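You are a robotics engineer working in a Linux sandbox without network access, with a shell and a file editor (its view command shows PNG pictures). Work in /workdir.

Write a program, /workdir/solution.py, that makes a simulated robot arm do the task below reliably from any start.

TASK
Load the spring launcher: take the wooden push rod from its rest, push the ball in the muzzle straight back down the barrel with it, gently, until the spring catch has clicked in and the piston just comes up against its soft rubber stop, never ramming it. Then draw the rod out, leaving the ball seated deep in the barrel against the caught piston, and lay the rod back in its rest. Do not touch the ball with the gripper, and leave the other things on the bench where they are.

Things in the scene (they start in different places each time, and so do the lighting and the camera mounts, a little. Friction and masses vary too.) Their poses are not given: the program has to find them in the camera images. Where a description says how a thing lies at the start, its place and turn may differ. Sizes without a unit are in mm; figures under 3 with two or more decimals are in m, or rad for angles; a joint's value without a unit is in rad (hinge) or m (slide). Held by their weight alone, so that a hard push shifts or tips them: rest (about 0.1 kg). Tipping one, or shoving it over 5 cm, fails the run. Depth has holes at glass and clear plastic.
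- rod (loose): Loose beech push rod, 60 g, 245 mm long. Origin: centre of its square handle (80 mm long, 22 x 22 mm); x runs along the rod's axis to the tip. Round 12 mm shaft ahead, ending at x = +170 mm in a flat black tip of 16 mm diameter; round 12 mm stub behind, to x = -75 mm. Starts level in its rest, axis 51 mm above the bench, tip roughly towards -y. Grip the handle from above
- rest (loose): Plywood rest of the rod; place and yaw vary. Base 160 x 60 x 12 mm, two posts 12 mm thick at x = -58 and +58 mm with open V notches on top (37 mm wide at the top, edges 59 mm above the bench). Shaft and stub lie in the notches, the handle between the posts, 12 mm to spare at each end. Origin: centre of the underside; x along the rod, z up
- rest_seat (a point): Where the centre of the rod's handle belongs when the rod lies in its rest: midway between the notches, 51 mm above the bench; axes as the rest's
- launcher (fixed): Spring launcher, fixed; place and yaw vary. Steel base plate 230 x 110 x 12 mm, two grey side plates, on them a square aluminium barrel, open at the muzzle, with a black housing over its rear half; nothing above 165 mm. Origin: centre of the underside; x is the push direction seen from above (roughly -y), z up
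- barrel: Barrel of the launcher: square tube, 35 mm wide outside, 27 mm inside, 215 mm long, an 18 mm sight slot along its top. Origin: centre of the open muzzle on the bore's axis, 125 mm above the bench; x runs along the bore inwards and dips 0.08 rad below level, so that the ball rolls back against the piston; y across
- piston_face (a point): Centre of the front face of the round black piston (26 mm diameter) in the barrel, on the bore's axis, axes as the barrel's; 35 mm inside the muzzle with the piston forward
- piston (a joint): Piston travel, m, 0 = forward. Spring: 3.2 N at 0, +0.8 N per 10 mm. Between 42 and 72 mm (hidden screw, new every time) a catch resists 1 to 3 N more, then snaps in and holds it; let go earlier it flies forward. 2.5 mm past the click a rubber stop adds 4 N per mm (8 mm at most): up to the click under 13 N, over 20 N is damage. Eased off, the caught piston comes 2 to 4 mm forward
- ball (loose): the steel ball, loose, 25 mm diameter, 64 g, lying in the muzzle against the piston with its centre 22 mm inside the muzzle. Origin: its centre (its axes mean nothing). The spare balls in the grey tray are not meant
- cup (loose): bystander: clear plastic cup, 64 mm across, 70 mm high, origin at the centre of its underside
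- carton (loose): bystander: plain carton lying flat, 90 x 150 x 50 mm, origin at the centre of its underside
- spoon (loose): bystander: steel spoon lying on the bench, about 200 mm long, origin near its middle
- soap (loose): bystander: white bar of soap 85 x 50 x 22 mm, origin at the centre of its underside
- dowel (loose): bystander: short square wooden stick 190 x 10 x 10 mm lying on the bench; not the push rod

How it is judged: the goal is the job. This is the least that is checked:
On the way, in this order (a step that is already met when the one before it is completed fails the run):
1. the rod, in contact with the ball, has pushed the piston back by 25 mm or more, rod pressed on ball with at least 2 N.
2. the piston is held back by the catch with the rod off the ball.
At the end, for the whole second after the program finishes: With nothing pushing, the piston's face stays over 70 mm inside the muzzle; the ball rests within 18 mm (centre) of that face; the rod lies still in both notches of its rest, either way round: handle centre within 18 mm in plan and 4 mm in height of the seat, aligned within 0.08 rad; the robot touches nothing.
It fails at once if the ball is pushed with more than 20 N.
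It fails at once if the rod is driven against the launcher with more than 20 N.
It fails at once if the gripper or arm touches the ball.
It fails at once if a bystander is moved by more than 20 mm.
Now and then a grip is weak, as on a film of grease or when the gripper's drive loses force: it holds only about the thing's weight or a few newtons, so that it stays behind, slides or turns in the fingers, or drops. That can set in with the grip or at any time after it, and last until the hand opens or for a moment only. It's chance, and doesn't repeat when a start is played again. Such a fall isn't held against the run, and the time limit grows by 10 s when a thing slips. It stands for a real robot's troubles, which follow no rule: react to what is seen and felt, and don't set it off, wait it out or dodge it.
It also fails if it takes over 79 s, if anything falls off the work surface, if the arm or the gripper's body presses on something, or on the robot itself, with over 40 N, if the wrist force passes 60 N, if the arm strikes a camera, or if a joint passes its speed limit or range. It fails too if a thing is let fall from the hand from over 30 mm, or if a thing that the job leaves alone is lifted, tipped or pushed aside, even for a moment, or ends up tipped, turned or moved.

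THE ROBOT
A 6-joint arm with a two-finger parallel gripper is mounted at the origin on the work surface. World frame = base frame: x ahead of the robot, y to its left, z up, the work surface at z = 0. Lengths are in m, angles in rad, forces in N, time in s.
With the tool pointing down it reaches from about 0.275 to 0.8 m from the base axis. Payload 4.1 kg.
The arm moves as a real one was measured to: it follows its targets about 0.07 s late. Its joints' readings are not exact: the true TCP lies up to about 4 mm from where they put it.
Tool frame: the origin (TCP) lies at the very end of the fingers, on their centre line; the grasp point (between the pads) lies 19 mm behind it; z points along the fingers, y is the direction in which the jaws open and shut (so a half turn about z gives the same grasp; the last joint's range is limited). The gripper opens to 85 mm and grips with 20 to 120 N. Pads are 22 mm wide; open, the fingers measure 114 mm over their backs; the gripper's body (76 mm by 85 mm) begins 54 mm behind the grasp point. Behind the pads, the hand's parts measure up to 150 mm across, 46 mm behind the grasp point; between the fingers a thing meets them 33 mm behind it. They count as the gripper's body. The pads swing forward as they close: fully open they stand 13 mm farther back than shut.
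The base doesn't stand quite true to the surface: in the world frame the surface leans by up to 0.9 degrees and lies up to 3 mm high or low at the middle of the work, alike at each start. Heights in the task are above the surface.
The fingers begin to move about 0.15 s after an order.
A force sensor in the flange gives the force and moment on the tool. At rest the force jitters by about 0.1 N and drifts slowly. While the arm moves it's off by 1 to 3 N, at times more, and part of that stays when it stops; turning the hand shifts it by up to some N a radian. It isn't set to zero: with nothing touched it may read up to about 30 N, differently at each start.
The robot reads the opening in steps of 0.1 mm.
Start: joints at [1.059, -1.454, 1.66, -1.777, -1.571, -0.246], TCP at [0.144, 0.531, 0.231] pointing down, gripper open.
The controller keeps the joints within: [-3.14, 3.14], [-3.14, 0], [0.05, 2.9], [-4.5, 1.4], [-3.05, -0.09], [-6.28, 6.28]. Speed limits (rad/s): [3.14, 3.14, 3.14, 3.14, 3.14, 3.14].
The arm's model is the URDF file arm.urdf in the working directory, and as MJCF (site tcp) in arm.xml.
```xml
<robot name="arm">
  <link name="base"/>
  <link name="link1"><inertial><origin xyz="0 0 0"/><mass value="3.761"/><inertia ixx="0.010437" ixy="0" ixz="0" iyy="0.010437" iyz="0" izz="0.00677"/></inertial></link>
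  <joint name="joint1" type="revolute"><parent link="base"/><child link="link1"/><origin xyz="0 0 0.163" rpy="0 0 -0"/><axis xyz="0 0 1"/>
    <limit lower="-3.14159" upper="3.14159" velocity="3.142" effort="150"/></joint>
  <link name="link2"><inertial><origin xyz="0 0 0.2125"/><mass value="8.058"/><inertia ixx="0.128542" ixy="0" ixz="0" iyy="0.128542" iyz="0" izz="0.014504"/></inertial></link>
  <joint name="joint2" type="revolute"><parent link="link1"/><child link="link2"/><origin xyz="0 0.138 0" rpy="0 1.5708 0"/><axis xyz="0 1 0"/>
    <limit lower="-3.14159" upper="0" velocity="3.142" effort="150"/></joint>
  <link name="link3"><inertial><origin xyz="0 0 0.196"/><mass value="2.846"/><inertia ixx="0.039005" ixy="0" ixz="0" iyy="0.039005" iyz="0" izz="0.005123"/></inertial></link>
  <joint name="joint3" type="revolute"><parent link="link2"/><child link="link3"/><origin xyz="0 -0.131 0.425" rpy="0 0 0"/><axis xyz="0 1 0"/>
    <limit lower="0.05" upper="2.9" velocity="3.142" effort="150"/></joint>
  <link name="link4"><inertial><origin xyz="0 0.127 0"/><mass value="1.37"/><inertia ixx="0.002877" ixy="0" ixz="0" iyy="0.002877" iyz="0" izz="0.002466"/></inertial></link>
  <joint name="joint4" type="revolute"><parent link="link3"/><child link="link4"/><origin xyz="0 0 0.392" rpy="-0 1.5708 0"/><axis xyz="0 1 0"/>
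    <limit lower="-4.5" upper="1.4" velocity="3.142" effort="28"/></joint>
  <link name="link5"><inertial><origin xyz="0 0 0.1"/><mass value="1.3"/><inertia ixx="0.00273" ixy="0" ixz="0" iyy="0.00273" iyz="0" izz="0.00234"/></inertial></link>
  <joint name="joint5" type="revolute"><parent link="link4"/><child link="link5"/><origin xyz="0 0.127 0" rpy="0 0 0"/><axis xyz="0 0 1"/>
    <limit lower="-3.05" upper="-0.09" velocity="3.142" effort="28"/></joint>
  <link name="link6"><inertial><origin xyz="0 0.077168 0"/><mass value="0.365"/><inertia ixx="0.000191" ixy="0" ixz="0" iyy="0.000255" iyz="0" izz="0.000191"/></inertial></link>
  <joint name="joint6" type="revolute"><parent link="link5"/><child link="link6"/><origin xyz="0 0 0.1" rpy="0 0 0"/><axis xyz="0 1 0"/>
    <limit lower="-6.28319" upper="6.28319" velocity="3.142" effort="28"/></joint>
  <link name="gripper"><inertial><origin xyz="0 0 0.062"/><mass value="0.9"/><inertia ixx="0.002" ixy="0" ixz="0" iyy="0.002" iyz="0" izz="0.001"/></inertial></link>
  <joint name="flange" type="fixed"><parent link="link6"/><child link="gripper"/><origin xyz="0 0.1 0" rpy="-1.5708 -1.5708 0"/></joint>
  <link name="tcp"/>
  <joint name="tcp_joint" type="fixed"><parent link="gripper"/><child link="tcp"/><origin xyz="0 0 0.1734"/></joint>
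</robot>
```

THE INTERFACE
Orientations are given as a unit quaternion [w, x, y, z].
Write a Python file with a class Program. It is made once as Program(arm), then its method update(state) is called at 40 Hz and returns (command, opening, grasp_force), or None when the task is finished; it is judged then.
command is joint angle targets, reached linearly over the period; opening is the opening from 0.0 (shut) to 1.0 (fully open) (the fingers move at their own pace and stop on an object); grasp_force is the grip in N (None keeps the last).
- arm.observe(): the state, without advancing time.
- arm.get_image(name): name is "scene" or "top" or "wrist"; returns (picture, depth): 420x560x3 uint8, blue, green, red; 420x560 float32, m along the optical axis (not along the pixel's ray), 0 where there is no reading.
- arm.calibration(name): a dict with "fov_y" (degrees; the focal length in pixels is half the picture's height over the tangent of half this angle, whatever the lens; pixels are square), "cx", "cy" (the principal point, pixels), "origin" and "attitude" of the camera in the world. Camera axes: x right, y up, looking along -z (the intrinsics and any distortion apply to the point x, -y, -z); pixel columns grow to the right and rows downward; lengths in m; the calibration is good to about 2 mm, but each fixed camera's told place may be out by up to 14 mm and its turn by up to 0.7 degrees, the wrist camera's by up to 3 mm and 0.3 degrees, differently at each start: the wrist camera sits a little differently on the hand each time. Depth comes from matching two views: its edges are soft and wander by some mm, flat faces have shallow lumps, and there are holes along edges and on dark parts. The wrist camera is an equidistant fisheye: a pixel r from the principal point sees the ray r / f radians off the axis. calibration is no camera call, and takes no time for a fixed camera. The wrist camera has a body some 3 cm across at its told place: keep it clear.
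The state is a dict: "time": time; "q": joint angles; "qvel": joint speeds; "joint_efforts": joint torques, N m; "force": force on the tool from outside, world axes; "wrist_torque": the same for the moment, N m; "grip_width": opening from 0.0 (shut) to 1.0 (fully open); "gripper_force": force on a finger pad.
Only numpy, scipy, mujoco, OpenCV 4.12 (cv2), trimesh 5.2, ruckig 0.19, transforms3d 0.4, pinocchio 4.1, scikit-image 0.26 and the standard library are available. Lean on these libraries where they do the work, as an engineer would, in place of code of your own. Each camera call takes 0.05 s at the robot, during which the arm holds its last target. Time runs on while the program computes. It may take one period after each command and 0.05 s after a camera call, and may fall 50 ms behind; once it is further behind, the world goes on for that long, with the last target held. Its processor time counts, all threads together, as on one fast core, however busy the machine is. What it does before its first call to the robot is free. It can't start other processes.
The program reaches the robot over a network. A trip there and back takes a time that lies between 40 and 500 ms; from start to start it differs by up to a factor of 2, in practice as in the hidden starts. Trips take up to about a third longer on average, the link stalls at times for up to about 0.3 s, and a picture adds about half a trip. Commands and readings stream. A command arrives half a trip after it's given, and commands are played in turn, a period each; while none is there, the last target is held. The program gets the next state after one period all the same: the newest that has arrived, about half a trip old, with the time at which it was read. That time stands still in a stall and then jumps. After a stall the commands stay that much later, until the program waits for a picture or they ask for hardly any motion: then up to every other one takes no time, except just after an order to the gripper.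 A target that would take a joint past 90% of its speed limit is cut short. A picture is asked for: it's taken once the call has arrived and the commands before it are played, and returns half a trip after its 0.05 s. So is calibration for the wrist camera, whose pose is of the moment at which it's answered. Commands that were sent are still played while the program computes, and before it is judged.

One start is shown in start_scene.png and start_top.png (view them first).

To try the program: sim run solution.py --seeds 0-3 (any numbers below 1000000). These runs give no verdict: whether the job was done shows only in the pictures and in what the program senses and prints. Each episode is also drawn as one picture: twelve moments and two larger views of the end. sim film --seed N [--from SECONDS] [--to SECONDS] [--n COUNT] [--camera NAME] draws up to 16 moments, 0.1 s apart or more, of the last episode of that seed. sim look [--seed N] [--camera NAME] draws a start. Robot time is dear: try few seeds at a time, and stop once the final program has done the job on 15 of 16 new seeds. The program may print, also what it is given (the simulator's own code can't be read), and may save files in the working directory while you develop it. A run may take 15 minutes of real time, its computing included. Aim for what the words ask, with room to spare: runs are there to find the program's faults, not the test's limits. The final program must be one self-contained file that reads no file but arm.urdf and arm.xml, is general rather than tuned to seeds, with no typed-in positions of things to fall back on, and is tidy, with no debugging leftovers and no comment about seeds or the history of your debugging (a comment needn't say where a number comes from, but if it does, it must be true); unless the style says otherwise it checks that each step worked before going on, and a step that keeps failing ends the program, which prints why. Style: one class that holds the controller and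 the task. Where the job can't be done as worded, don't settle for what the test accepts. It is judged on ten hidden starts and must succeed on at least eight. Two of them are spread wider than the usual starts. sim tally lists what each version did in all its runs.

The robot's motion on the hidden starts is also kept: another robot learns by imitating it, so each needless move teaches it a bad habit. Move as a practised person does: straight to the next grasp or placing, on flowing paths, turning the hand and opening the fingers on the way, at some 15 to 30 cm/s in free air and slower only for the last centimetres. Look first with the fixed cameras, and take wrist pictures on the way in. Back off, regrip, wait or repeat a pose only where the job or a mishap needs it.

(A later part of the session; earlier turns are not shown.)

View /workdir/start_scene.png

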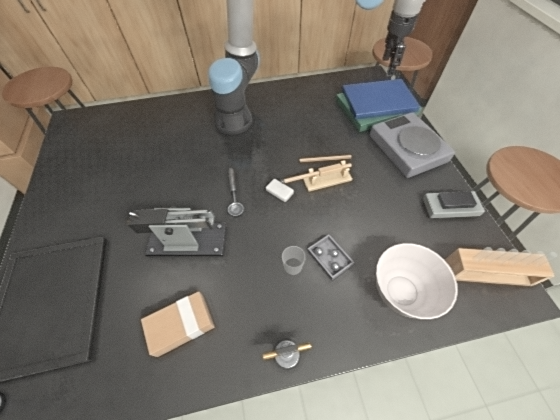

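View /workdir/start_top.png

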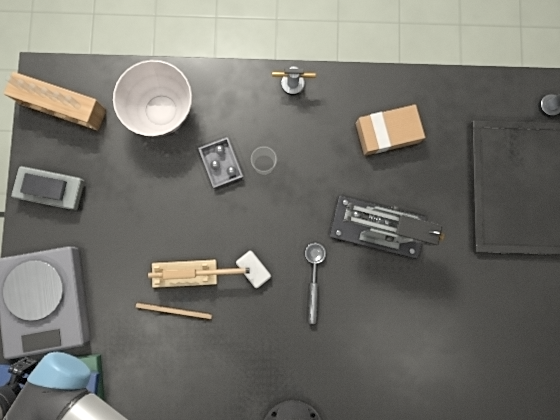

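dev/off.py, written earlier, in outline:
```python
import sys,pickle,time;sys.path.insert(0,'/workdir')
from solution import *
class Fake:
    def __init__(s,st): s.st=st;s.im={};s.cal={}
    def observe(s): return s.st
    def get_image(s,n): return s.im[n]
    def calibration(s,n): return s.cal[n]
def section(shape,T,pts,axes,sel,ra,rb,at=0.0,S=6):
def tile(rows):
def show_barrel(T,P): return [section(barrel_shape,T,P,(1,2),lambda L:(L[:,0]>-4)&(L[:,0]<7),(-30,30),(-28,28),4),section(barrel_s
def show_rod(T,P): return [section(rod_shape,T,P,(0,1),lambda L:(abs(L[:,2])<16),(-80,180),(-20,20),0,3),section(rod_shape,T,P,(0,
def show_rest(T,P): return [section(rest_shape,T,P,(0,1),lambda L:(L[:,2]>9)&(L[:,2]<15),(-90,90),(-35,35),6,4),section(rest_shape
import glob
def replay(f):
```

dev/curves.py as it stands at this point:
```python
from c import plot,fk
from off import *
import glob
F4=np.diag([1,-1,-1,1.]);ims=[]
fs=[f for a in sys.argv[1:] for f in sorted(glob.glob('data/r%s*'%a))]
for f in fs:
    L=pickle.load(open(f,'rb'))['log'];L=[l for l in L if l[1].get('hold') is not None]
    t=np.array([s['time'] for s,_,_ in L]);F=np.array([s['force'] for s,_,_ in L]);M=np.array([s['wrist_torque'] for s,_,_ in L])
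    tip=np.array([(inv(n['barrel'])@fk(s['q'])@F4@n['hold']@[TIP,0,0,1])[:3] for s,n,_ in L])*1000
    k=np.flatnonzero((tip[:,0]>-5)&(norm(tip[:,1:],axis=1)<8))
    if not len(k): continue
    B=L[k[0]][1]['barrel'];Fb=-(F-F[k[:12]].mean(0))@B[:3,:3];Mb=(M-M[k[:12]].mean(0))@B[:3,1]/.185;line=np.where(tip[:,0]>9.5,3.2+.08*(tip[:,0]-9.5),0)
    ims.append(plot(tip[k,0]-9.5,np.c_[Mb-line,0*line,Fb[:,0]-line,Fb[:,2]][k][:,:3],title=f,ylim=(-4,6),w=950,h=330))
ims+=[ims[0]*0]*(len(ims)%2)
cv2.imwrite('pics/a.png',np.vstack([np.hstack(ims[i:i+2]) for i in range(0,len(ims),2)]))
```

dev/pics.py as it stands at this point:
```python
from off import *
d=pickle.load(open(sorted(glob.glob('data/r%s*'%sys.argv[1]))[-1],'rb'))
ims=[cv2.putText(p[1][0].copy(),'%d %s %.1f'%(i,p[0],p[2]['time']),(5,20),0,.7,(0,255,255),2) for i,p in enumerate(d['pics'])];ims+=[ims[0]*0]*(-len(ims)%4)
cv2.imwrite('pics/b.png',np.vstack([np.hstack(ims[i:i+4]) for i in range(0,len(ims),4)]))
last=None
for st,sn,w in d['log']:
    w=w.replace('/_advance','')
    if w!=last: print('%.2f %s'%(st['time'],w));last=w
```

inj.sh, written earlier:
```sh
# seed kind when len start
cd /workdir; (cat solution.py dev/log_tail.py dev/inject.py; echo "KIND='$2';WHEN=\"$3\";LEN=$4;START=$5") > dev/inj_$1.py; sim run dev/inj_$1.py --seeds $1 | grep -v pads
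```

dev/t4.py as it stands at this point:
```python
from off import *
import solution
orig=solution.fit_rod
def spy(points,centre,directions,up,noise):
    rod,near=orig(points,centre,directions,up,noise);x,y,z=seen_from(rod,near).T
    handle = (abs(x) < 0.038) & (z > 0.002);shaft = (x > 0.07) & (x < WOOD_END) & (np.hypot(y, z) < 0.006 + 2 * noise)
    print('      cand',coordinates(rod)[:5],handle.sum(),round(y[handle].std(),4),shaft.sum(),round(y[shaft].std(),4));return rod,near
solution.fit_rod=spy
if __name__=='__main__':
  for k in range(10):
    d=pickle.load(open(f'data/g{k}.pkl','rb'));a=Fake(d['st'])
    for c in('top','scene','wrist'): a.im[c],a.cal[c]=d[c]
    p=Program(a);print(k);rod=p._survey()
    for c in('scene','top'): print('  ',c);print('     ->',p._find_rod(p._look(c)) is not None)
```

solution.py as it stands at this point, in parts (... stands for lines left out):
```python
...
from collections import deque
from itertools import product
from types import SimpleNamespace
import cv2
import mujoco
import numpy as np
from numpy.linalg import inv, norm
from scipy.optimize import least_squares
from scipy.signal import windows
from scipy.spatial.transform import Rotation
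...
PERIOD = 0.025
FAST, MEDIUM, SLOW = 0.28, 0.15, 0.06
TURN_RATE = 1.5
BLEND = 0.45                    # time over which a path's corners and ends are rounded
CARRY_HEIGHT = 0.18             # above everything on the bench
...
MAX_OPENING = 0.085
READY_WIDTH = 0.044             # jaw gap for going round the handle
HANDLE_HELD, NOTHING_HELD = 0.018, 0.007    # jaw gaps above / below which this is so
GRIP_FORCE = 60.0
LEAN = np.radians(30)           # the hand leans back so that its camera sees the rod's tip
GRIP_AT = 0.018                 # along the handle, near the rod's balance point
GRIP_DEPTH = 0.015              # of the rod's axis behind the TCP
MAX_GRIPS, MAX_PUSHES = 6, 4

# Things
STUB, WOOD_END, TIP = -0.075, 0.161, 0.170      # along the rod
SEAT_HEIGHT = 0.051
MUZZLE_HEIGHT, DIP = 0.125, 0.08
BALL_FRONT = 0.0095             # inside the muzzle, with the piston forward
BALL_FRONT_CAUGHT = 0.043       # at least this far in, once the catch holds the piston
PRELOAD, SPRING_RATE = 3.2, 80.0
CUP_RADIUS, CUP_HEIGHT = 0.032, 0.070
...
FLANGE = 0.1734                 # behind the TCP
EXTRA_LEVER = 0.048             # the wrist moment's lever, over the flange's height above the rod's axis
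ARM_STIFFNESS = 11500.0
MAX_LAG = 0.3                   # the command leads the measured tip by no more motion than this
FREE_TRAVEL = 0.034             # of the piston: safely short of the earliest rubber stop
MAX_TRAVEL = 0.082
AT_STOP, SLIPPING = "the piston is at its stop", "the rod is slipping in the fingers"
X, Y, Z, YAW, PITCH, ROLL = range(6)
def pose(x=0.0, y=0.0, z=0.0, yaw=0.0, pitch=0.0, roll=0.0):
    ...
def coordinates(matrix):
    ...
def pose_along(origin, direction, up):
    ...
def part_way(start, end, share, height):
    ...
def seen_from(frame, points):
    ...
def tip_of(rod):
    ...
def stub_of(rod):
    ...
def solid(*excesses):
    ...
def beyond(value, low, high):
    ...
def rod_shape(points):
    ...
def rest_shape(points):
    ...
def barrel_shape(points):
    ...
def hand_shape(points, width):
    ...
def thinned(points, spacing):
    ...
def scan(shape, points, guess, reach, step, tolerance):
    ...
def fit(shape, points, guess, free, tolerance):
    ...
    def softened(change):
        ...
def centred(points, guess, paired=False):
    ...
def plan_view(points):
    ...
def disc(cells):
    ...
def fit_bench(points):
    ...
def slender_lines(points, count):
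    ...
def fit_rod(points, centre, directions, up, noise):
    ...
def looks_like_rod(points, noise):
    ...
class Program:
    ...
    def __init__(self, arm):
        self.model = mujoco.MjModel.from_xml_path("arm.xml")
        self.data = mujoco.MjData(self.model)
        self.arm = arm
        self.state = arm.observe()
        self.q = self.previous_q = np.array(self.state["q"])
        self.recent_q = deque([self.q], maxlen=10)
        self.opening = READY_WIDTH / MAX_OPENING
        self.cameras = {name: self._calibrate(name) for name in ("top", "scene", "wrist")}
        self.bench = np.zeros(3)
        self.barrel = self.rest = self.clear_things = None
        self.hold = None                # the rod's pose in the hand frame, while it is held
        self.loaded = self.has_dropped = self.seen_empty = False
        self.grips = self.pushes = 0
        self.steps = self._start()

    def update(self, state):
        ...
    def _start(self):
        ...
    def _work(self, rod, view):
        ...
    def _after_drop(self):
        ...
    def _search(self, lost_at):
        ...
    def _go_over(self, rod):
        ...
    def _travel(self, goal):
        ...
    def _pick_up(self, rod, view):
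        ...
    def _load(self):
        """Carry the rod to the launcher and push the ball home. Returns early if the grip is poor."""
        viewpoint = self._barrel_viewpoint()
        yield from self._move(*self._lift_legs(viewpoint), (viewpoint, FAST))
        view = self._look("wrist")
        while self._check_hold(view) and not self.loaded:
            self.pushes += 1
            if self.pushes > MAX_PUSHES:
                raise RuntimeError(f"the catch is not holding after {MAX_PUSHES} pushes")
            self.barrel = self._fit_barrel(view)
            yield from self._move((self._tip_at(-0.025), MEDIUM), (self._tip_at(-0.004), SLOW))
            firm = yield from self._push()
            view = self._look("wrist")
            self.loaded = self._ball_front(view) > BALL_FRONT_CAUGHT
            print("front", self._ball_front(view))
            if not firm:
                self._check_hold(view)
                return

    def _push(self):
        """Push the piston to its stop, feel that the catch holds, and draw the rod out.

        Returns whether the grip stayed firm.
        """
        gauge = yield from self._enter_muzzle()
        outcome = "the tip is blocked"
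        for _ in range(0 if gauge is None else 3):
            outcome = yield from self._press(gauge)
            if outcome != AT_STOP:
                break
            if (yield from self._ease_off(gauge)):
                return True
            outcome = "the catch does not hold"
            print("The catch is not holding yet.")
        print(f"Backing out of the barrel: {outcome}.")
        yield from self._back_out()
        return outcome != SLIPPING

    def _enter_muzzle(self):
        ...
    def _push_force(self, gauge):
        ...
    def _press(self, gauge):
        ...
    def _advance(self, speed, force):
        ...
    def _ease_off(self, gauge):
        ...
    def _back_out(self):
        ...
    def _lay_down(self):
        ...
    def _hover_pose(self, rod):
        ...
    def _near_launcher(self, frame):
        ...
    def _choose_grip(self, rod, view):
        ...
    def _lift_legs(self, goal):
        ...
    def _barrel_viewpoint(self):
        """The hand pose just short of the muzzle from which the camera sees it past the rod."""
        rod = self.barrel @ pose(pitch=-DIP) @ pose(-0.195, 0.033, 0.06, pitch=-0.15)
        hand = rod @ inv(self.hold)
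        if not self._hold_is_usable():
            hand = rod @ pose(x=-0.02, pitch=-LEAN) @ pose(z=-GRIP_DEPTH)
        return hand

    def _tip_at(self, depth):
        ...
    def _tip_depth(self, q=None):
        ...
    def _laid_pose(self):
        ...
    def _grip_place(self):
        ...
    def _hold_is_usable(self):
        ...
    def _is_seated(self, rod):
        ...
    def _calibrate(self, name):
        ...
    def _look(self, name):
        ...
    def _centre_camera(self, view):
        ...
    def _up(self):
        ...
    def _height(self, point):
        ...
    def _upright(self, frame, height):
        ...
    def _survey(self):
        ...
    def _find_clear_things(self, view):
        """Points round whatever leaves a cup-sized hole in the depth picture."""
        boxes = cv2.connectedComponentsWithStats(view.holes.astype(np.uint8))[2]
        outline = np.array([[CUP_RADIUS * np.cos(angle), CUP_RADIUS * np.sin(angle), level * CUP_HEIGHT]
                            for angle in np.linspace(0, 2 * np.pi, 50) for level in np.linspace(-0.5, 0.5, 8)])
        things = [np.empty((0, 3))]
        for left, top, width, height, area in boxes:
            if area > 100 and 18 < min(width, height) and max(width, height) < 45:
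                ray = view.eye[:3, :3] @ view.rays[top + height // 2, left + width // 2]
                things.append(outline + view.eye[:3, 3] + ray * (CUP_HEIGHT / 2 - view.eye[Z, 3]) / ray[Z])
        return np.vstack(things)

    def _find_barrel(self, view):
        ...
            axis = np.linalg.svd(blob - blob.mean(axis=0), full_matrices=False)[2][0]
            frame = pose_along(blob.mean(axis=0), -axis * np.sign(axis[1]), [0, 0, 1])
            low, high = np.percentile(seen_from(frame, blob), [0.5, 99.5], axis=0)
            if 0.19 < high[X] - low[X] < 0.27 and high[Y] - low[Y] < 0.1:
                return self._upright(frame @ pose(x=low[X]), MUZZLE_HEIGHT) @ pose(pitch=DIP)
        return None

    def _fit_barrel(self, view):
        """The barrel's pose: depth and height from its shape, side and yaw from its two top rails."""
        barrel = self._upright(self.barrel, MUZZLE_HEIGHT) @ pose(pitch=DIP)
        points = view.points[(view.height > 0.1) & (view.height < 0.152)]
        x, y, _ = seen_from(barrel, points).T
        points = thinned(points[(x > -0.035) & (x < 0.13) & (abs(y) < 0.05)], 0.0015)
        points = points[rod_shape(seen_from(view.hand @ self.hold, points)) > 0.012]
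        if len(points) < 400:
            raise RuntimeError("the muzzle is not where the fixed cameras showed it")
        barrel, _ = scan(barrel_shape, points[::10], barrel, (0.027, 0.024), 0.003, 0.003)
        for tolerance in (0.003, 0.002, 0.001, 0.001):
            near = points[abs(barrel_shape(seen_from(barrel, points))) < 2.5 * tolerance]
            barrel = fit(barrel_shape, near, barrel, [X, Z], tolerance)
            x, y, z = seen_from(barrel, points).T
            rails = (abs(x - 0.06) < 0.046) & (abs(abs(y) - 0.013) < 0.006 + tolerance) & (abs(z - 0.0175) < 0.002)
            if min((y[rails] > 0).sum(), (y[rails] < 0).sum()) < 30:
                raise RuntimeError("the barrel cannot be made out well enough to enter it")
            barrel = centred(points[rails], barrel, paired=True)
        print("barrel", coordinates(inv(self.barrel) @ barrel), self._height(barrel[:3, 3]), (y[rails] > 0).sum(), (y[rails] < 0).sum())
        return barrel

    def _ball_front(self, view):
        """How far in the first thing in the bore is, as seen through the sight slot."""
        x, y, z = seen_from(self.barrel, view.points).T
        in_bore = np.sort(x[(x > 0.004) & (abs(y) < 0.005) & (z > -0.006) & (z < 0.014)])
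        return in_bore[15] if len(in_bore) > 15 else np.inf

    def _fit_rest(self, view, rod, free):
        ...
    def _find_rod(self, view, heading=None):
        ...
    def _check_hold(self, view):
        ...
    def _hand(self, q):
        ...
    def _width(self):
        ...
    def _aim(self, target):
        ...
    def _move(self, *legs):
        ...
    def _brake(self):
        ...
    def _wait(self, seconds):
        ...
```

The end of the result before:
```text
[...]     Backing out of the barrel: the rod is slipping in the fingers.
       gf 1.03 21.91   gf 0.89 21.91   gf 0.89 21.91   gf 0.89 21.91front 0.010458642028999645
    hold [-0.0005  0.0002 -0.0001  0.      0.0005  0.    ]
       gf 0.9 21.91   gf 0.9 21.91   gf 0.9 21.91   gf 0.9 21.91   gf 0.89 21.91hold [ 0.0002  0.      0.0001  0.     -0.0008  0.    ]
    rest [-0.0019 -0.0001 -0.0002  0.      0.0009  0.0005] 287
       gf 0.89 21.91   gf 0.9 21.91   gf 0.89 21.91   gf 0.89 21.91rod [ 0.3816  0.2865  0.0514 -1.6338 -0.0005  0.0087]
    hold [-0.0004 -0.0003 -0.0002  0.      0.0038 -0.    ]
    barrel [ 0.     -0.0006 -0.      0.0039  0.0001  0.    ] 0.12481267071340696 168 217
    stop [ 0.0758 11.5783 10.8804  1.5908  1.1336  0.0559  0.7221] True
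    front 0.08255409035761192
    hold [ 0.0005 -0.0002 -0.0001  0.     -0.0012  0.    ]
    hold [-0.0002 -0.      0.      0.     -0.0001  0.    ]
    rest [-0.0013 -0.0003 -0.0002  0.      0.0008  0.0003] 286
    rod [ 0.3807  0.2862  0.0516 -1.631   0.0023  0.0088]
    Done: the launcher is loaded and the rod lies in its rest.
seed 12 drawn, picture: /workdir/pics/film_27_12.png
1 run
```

```bash
cd /workdir; python3 - <<'E'
exec(open('/workdir/dev/ed.py').read())
rep('''        """Points round whatever leaves a cup-sized hole in the depth picture."""
        boxes = cv2.connectedComponentsWithStats(view.holes.astype(np.uint8))[2]
''','''        """Points round whatever leaves a thick, cup-sized hole in the depth picture."""
        holes = view.holes.astype(np.uint8)
        _, labels, boxes, _ = cv2.connectedComponentsWithStats(holes)
        thick = np.bincount(labels[cv2.erode(holes, np.ones((3, 3), np.uint8)) > 0], minlength=len(boxes))
''')
rep('''        for left, top, width, height, area in boxes:
            if area > 100 and 18 <''','''        for left, top, width, height, _ in boxes[thick > 50]:
            if 18 <''')
between('''        viewpoint = self._barrel_viewpoint()
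''','''    def _push(self)''','''        viewpoint = self._barrel_viewpoint()
        yield from self._move(*self._lift_legs(viewpoint), (viewpoint, FAST))
        view = self._look("wrist")
        while self._check_hold(view) and not self.loaded:
            self.tries += 1
            if self.tries > MAX_TRIES:
                raise RuntimeError(f"the launcher is not loaded after {MAX_TRIES} tries")
            if not self._locate_barrel(view):
                print("The barrel is not in clear view: looking again.")
                yield from self._move((self._barrel_viewpoint(), MEDIUM))
                view = self._look("wrist")
                continue
            yield from self._move((self._tip_at(-0.025), MEDIUM), (self._tip_at(-0.004), SLOW))
            firm = yield from self._push()
            view = self._look("wrist")
            self.loaded = self._ball_front(view) > BALL_FRONT_CAUGHT
            print("front", self._ball_front(view))
            if not firm:
                self._check_hold(view)
                return

''')
rep("MAX_GRIPS, MAX_PUSHES = 6, 4","MAX_GRIPS, MAX_TRIES = 6, 5")
rep("self.grips = self.pushes = 0","self.grips = self.tries = 0")
between("    def _fit_barrel(self","    def _ball_front",'''    def _locate_barrel(self, view):
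        """Measure the barrel: depth and height from its shape, side and yaw from its two top rails.

        Returns whether both rails were seen well enough to aim by.
        """
        barrel = self._upright(self.barrel, MUZZLE_HEIGHT) @ pose(pitch=DIP)
        rod = view.hand @ self.hold
        points = view.points[(view.height > 0.1) & (view.height < 0.152)]
        x, y, _ = seen_from(barrel, points).T
        points = thinned(points[(x > -0.04) & (x < 0.13) & (abs(y) < 0.06)], 0.0015)
        points = points[rod_shape(seen_from(rod, points)) > 0.012]
        if len(points) < 200:
            raise RuntimeError("the muzzle is not where the fixed cameras showed it")
        self.barrel, _ = scan(barrel_shape, points[::10], barrel, (0.03, 0.03), 0.003, 0.003)
        for tolerance in (0.003, 0.002, 0.001, 0.001):
            near = points[abs(barrel_shape(seen_from(self.barrel, points))) < 2.5 * tolerance]
            self.barrel = fit(barrel_shape, near, self.barrel, [X, Z], tolerance)
            x, y, z = seen_from(self.barrel, points).T
            rails = (abs(x - 0.06) < 0.046) & (abs(abs(y) - 0.013) < 0.006 + tolerance) & (abs(z - 0.0175) < 0.002)
            fewer, more = sorted([(y[rails] > 0).sum(), (y[rails] < 0).sum()])
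            if fewer < 30:
                return False
            self.barrel = centred(points[rails], self.barrel, paired=True)
        print("barrel", coordinates(inv(barrel) @ self.barrel), self._height(self.barrel[:3, 3]), fewer, more)
        return fewer > more / 2 and abs(self._height(self.barrel[:3, 3]) - MUZZLE_HEIGHT) < 0.003

''')
rep("pose(-0.195, 0.033, 0.06","pose(-0.195, 0.037, 0.06")
save()
E
python3 - <<'E' | grep -v '^rod'
import sys;sys.path.insert(0,'/workdir/dev')
from off import *
for k in range(10):
    d=pickle.load(open(f'data/g{k}.pkl','rb'));a=Fake(d['st'])
    for c in('top','scene','wrist'): a.im[c],a.cal[c]=d[c]
    p=Program(a);p._survey();print(*p.clear_things.reshape(-1,400,3).mean(1))
E
sh dev/inj.sh 13 weak "'_press' in w and s._tip_depth()>0.04" 2000 21.86 | sed 's/   gf [0-9.]* [0-9.]*//g' > /tmp/a &
sleep 3; sh dev/inj.sh 14 drop "'_ease_off' in w and s.count()>14" 10 0 > /tmp/b &
sleep 3; sh dev/inj.sh 15 drop "'_lay_down' in w and s.count()>42" 10 0 > /tmp/c ; wait; cat /tmp/a /tmp/b /tmp/c
```

```text
[0.7815 0.3628 0.035 ] [0.6806 0.0202 0.035 ]
[0.6739 0.0407 0.035 ]
[0.6977 0.0507 0.035 ] [0.1568 0.6449 0.035 ]
[0.6865 0.0892 0.035 ] [0.0394 0.3918 0.035 ]
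[0.6622 0.0345 0.035 ] [0.0699 0.4258 0.035 ]
[0.7065 0.0808 0.035 ] [0.4714 0.7451 0.035 ] [0.3862 0.7382 0.035 ]
[0.6952 0.1033 0.035 ]
[ 0.7561 -0.0571  0.035 ] [0.1157 0.4785 0.035 ]
[0.6831 0.0361 0.035 ] [0.1393 0.7104 0.035 ]
[0.7213 0.069  0.035 ]
seed 13: ran (37.04 s, 0.3 s of it while the program computed)
  peaks (forces smoothed over 0.04 s; joint_speed as a share of its limit): {'wrist_N': 8.61, 'joint_speed': 0.43}
  printed:
    /workdir/data/r027_417.pkl
    rod [ 0.488   0.3157  0.0472 -1.339   0.0287 -0.    ]
    rod [ 0.478   0.3063  0.0523 -1.3486 -0.0025  0.0066]
    rest [ 0.0028  0.      0.      0.      0.     -0.    ] 1471
    hold [ 0.0006 -0.0004 -0.0009  0.     -0.0026 -0.    ]
    barrel [-0.0055 -0.0026 -0.001   0.0052  0.     -0.    ] 0.12447821894995649 227 279
    INJECT 9.3083 _start/_work/_load/_push/_press/_advance
    Backing out of the barrel: the rod is slipping in the fingers.
    The rod has slipped out of the fingers.
    rod [ 0.5501  0.2141  0.016  -1.7125 -0.081   0.0051]
    rod [ 0.551   0.2132  0.0159 -1.711  -0.0795  0.0057]
    rest [-0.0015  0.001   0.0001 -0.0089  0.0023 -0.    ] 535
    hold [-0.0015 -0.0003 -0.001   0.     -0.0018  0.    ]
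    barrel [ 0.0002  0.0002 -0.0004 -0.0093  0.      0.    ] 0.124537085516506 143 177
    hold [ 0.0004 -0.0001  0.      0.     -0.0006  0.    ]
    hold [-0.0007  0.0001  0.0001  0.      0.0015  0.    ]
    hold [0.0007 0.0001 0.0001 0.     0.0009 0.    ]
    hold [-0.      0.0002 -0.0001  0.     -0.0021  0.    ]
    hold [ 0.0003  0.0001  0.0001  0.     -0.0004  0.    ]
    hold [-0.0003 -0.     -0.0001  0.     -0.0008  0.    ]
    stop [ 0.0711  8.6056  6.9996  0.7171  1.0667  0.0481 -1.    ] True
    front 0.07593513656954713
    hold [-0.0002 -0.0002 -0.      0.      0.0006  0.    ]
    hold [ 0.0002 -0.0002  0.0001  0.      0.0014  0.    ]
    rest [ 0.0012 -0.0001 -0.     -0.0001 -0.0014  0.0006] 2625
    rod [ 0.477   0.3037  0.0523 -1.3437 -0.0019  0.0057]
    Done: the launcher is loaded and the rod lies in its rest.
seed 13 drawn, picture: /workdir/pics/film_28_13.png
1 run
seed 14: ran (43.11 s, 0.46 s of it while the program computed)
  peaks (forces smoothed over 0.04 s; joint_speed as a share of its limit): {'wrist_N': 14.08, 'joint_speed': 0.43}
  printed:
    /workdir/data/r027_960.pkl
    rod [ 0.5452  0.3433  0.0487 -1.6455  0.0362  0.    ]
    rod [ 0.549   0.3312  0.0509 -1.6396  0.0029  0.0093]
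    rest [ 0.0008  0.      0.     -0.      0.     -0.    ] 1989
    hold [-0.0003 -0.0005 -0.0002 -0.     -0.0019  0.    ]
    barrel [-0.0007 -0.0017  0.0003 -0.0162  0.      0.    ] 0.1253426031490022 192 258
    stop [0.0662 9.8807 9.6013 0.9934 1.015  0.0454 0.3938] True
    INJECT 14.875 _start/_work/_load/_push/_ease_off
    The rod has slipped out of the fingers.
    rod [ 0.4687 -0.0105  0.0108 -1.389  -0.0742  0.0101]
    rod [ 0.4694 -0.0106  0.0107 -1.3873 -0.0758  0.0115]
    hold [-0.0006 -0.0004 -0.0003  0.     -0.0004  0.    ]
    barrel [-0.      0.0007  0.0003 -0.0109  0.     -0.    ] 0.12525614130066187 141 158
    hold [ 0.0008 -0.     -0.      0.     -0.0003  0.    ]
    hold [-0.0003 -0.     -0.      0.     -0.      0.    ]
    hold [ 0.     -0.0001  0.      0.      0.001   0.    ]
    hold [-0.0001  0.0001  0.      0.     -0.0004  0.    ]
    hold [ 0.0004  0.     -0.      0.     -0.0004  0.    ]
    hold [-0.0004 -0.     -0.      0.     -0.      0.    ]
    hold [ 0.0004  0.0002 -0.      0.      0.0003  0.    ]
    hold [-0.0003 -0.0002 -0.      0.     -0.0001  0.    ]
    stop [ 0.067  12.1457 10.525   4.5839  2.8723  0.0637 -1.    ] False
    front 0.0734192793786278
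    hold [0.0002 0.0001 0.0001 0.     0.0004 0.    ]
    hold [ 0.0002 -0.0003 -0.0001  0.     -0.0008  0.    ]
    rest [-0.0003  0.0004  0.0001 -0.0036  0.0005  0.0008] 2746
    rod [ 0.548   0.3309  0.0508 -1.6377  0.0023  0.0085]
    Done: the launcher is loaded and the rod lies in its rest.
seed 14 drawn, picture: /workdir/pics/film_29_14.png
1 run
seed 15: ran (19.6 s, 0.22 s of it while the program computed)
  peaks (forces smoothed over 0.04 s; joint_speed as a share of its limit): {'wrist_N': 9.49, 'joint_speed': 0.8}
  printed:
    /workdir/data/r027_307.pkl
    rod [ 0.6142  0.3386  0.0477 -1.8998  0.0577  0.    ]
    rod [ 0.6231  0.3493  0.0545 -1.9067  0.0114  0.0073]
    rest [-0.0075 -0.      0.      0.      0.      0.    ] 1244
    hold [ 0.0002 -0.0005 -0.0006 -0.     -0.0029  0.    ]
    barrel [ 0.0177 -0.0038  0.0014  0.0102  0.     -0.    ] 0.12498997081060734 147 164
    stop [0.0561 9.551  8.6964 1.2858 1.1458 0.0342 0.5738] True
    front 0.06351357435510706
    hold [ 0.0003 -0.0001  0.0001  0.      0.0005  0.    ]
    INJECT 16.7333 _start/_work/_lay_down/_move
    rest [-0.0001 -0.0059 -0.0001  0.      0.0009  0.0008] 1190
    The rod has slipped out of the fingers.
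    Giving up: the arm cannot reach where it has to go.
seed 15 drawn, picture: /workdir/pics/film_30_15.png
1 run
```

```bash
cd /workdir; python3 dev/curves.py 027_417 027_960 025; python3 dev/pics.py 027_307; cp pics/b.png pics/c.png;  python3 dev/pics.py 027_417; python3 - <<'E'
import sys;sys.path.insert(0,'/workdir/dev')
from off import *
d,p,view=replay('data/r027_307.pkl')
for st,sn,w in d['log'][-50::3]: print(round(st['time'],2),sn['q'],coordinates(p._hand(sn['q'])),round(st['grip_width']*85,1),w[-25:])
d,p,view=replay('data/r027_417.pkl')
for x in d['pics']: print(None if x[3].get('hold') is None else coordinates(x[3]['hold']))
E
```

View /workdir/pics/a.png

View /workdir/pics/b.png

```text
0.03 _start/_move
2.77 _start/_work/_pick_up/_move
3.90 _start/_work/_pick_up
4.28 _start/_work/_load/_move
7.34 _start/_work/_load/_push/_enter_muzzle
8.02 _start/_work/_load/_push/_press
13.67 _start/_work/_load/_push/_ease_off
15.49 _start/_work/_lay_down/_move
17.29 _after_drop/_brake
17.49 _after_drop/_search/_travel/_move
18.24 _after_drop
0.03 _start/_move
2.36 _start/_work/_pick_up/_move
3.55 _start/_work/_pick_up
3.95 _start/_work/_load/_move
6.73 _start/_work/_load/_push/_enter_muzzle
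7.43 _start/_work/_load/_push/_press
9.81 _start/_work/_load/_push/_press/_brake
10.01 _start/_work/_load/_push/_back_out/_move
10.19 _after_drop/_brake
10.39 _after_drop/_search/_travel/_move
11.52 _after_drop/_go_over/_travel/_move
12.47 _after_drop/_work/_pick_up/_move
13.72 _after_drop/_work/_pick_up
14.12 _after_drop/_work/_load/_move
16.68 _after_drop/_work/_load/_push/_enter_muzzle
17.38 _after_drop/_work/_load/_push/_press
18.15 _after_drop/_work/_load/_push/_press/_brake
18.35 _after_drop/_work/_load/_push/_press/_move
18.91 _after_drop/_work/_load/_push/_press
19.33 _after_drop/_work/_load/_push/_press/_brake
19.53 _after_drop/_work/_load/_push/_press/_move
20.09 _after_drop/_work/_load/_push/_press
20.72 _after_drop/_work/_load/_push/_press/_brake
20.92 _after_drop/_work/_load/_push/_press/_move
21.48 _after_drop/_work/_load/_push/_press
22.13 _after_drop/_work/_load/_push/_press/_brake
22.33 _after_drop/_work/_load/_push/_press/_move
23.07 _after_drop/_work/_load/_push/_press
23.07 _after_drop/_work/_load/_push/_press/_brake
23.30 _after_drop/_work/_load/_push/_press/_move
23.88 _after_drop/_work/_load/_push/_press
24.86 _after_drop/_work/_load/_push/_press/_brake
25.06 _after_drop/_work/_load/_push/_press/_move
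25.62 _after_drop/_work/_load/_push/_press
29.77 _after_drop/_work/_load/_push/_ease_off
31.68 _after_drop/_work/_lay_down/_move
34.57 _after_drop/_work/_lay_down/_wait
34.77 _after_drop/_work/_go_over/_travel/_move
35.44 _after_drop
16.88 [ 0.4297 -0.7443  0.9154 -1.3746 -1.9388  2.4048] [ 0.6221  0.3243  0.1102 -1.9082 -0.5138  0.0085] 20.8 art/_work/_lay_down/_move
16.96 [ 0.437  -0.7418  0.9256 -1.387  -1.9329  2.4131] [ 0.6186  0.33    0.1039 -1.9101 -0.5101  0.0084] 22.3 art/_work/_lay_down/_move
17.03 [ 0.4395 -0.7409  0.9289 -1.3911 -1.931   2.4158] [ 0.6175  0.3319  0.1018 -1.9108 -0.5089  0.0084] 30.3 art/_work/_lay_down/_move
17.11 [ 0.4397 -0.7408  0.9293 -1.3915 -1.9307  2.4161] [ 0.6173  0.3321  0.1016 -1.9109 -0.5088  0.0084] 30.6 art/_work/_lay_down/_move
17.32 [ 0.4397 -0.7407  0.9293 -1.3916 -1.9307  2.4161] [ 0.6173  0.3321  0.1016 -1.9109 -0.5088  0.0084] 17.4 _after_drop/_brake
17.39 [ 0.4397 -0.7407  0.9294 -1.3916 -1.9307  2.4161] [ 0.6173  0.3321  0.1016 -1.9109 -0.5088  0.0084] 6.2 _after_drop/_brake
17.47 [ 0.4397 -0.7407  0.9294 -1.3916 -1.9307  2.4161] [ 0.6173  0.3321  0.1016 -1.9109 -0.5088  0.0084] 0.1 _after_drop/_brake
17.54 [ 0.4398 -0.7408  0.9282 -1.3904 -1.9307  2.4161] [ 0.6174  0.3322  0.1021 -1.9109 -0.5088  0.0084] 4.7 rop/_search/_travel/_move
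17.62 [ 0.4402 -0.7416  0.9194 -1.3807 -1.9306  2.4165] [ 0.6176  0.3326  0.106  -1.9108 -0.5088  0.0084] 15.8 rop/_search/_travel/_move
17.69 [ 0.4413 -0.743   0.895  -1.3545 -1.9303  2.4175] [ 0.6183  0.3339  0.1164 -1.9107 -0.5088  0.0084] 26.9 rop/_search/_travel/_move
17.77 [ 0.443  -0.7435  0.8522 -1.3107 -1.9297  2.4191] [ 0.6193  0.3359  0.1333 -1.9106 -0.5088  0.0084] 38.1 rop/_search/_travel/_move
17.84 [ 0.4451 -0.7409  0.7956 -1.2558 -1.9291  2.421 ] [ 0.6206  0.3383  0.1536 -1.9104 -0.5089  0.0084] 43.9 rop/_search/_travel/_move
17.92 [ 0.4472 -0.7341  0.73   -1.1964 -1.9284  2.4229] [ 0.6219  0.3407  0.1744 -1.9102 -0.5089  0.0085] 43.9 rop/_search/_travel/_move
17.99 [ 0.4498 -0.7201  0.653  -1.1327 -1.9276  2.4253] [ 0.6235  0.3438  0.1945 -1.91   -0.509   0.0085] 43.9 rop/_search/_travel/_move
18.07 [ 0.4547 -0.6882  0.5523 -1.0621 -1.9261  2.4298] [ 0.6265  0.3496  0.2109 -1.9096 -0.5091  0.0085] 43.9 rop/_search/_travel/_move
18.14 [ 0.4639 -0.622   0.4021 -0.9753 -1.9233  2.4381] [ 0.6323  0.3606  0.2207 -1.9088 -0.5092  0.0087] 43.9 rop/_search/_travel/_move
18.22 [ 0.4766 -0.5686  0.2992 -0.9217 -1.9193  2.4496] [ 0.6332  0.3727  0.2204 -1.9077 -0.5095  0.0088] 43.9 rop/_search/_travel/_move
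None
None
[-0.0156  0.      0.024  -0.      0.5211  0.    ]
[-0.0155 -0.0004  0.0229  0.      0.5184  0.    ]
None
None
[-0.0163  0.      0.0147 -0.      0.4441 -0.    ]
[-0.018  -0.0003  0.0144  0.      0.4423  0.    ]
[-0.0177 -0.0005  0.0143  0.      0.4417  0.    ]
[-0.0182 -0.0004  0.0147  0.      0.4432  0.    ]
[-0.0176 -0.0003  0.0144  0.      0.4441  0.    ]
[-0.0177 -0.0002  0.0143  0.      0.442   0.    ]
[-0.0174 -0.0001  0.0143  0.      0.4417  0.    ]
[-0.0177 -0.0001  0.0143  0.      0.4409  0.    ]
[-0.0179 -0.0003  0.0144  0.      0.4415  0.    ]
None
```

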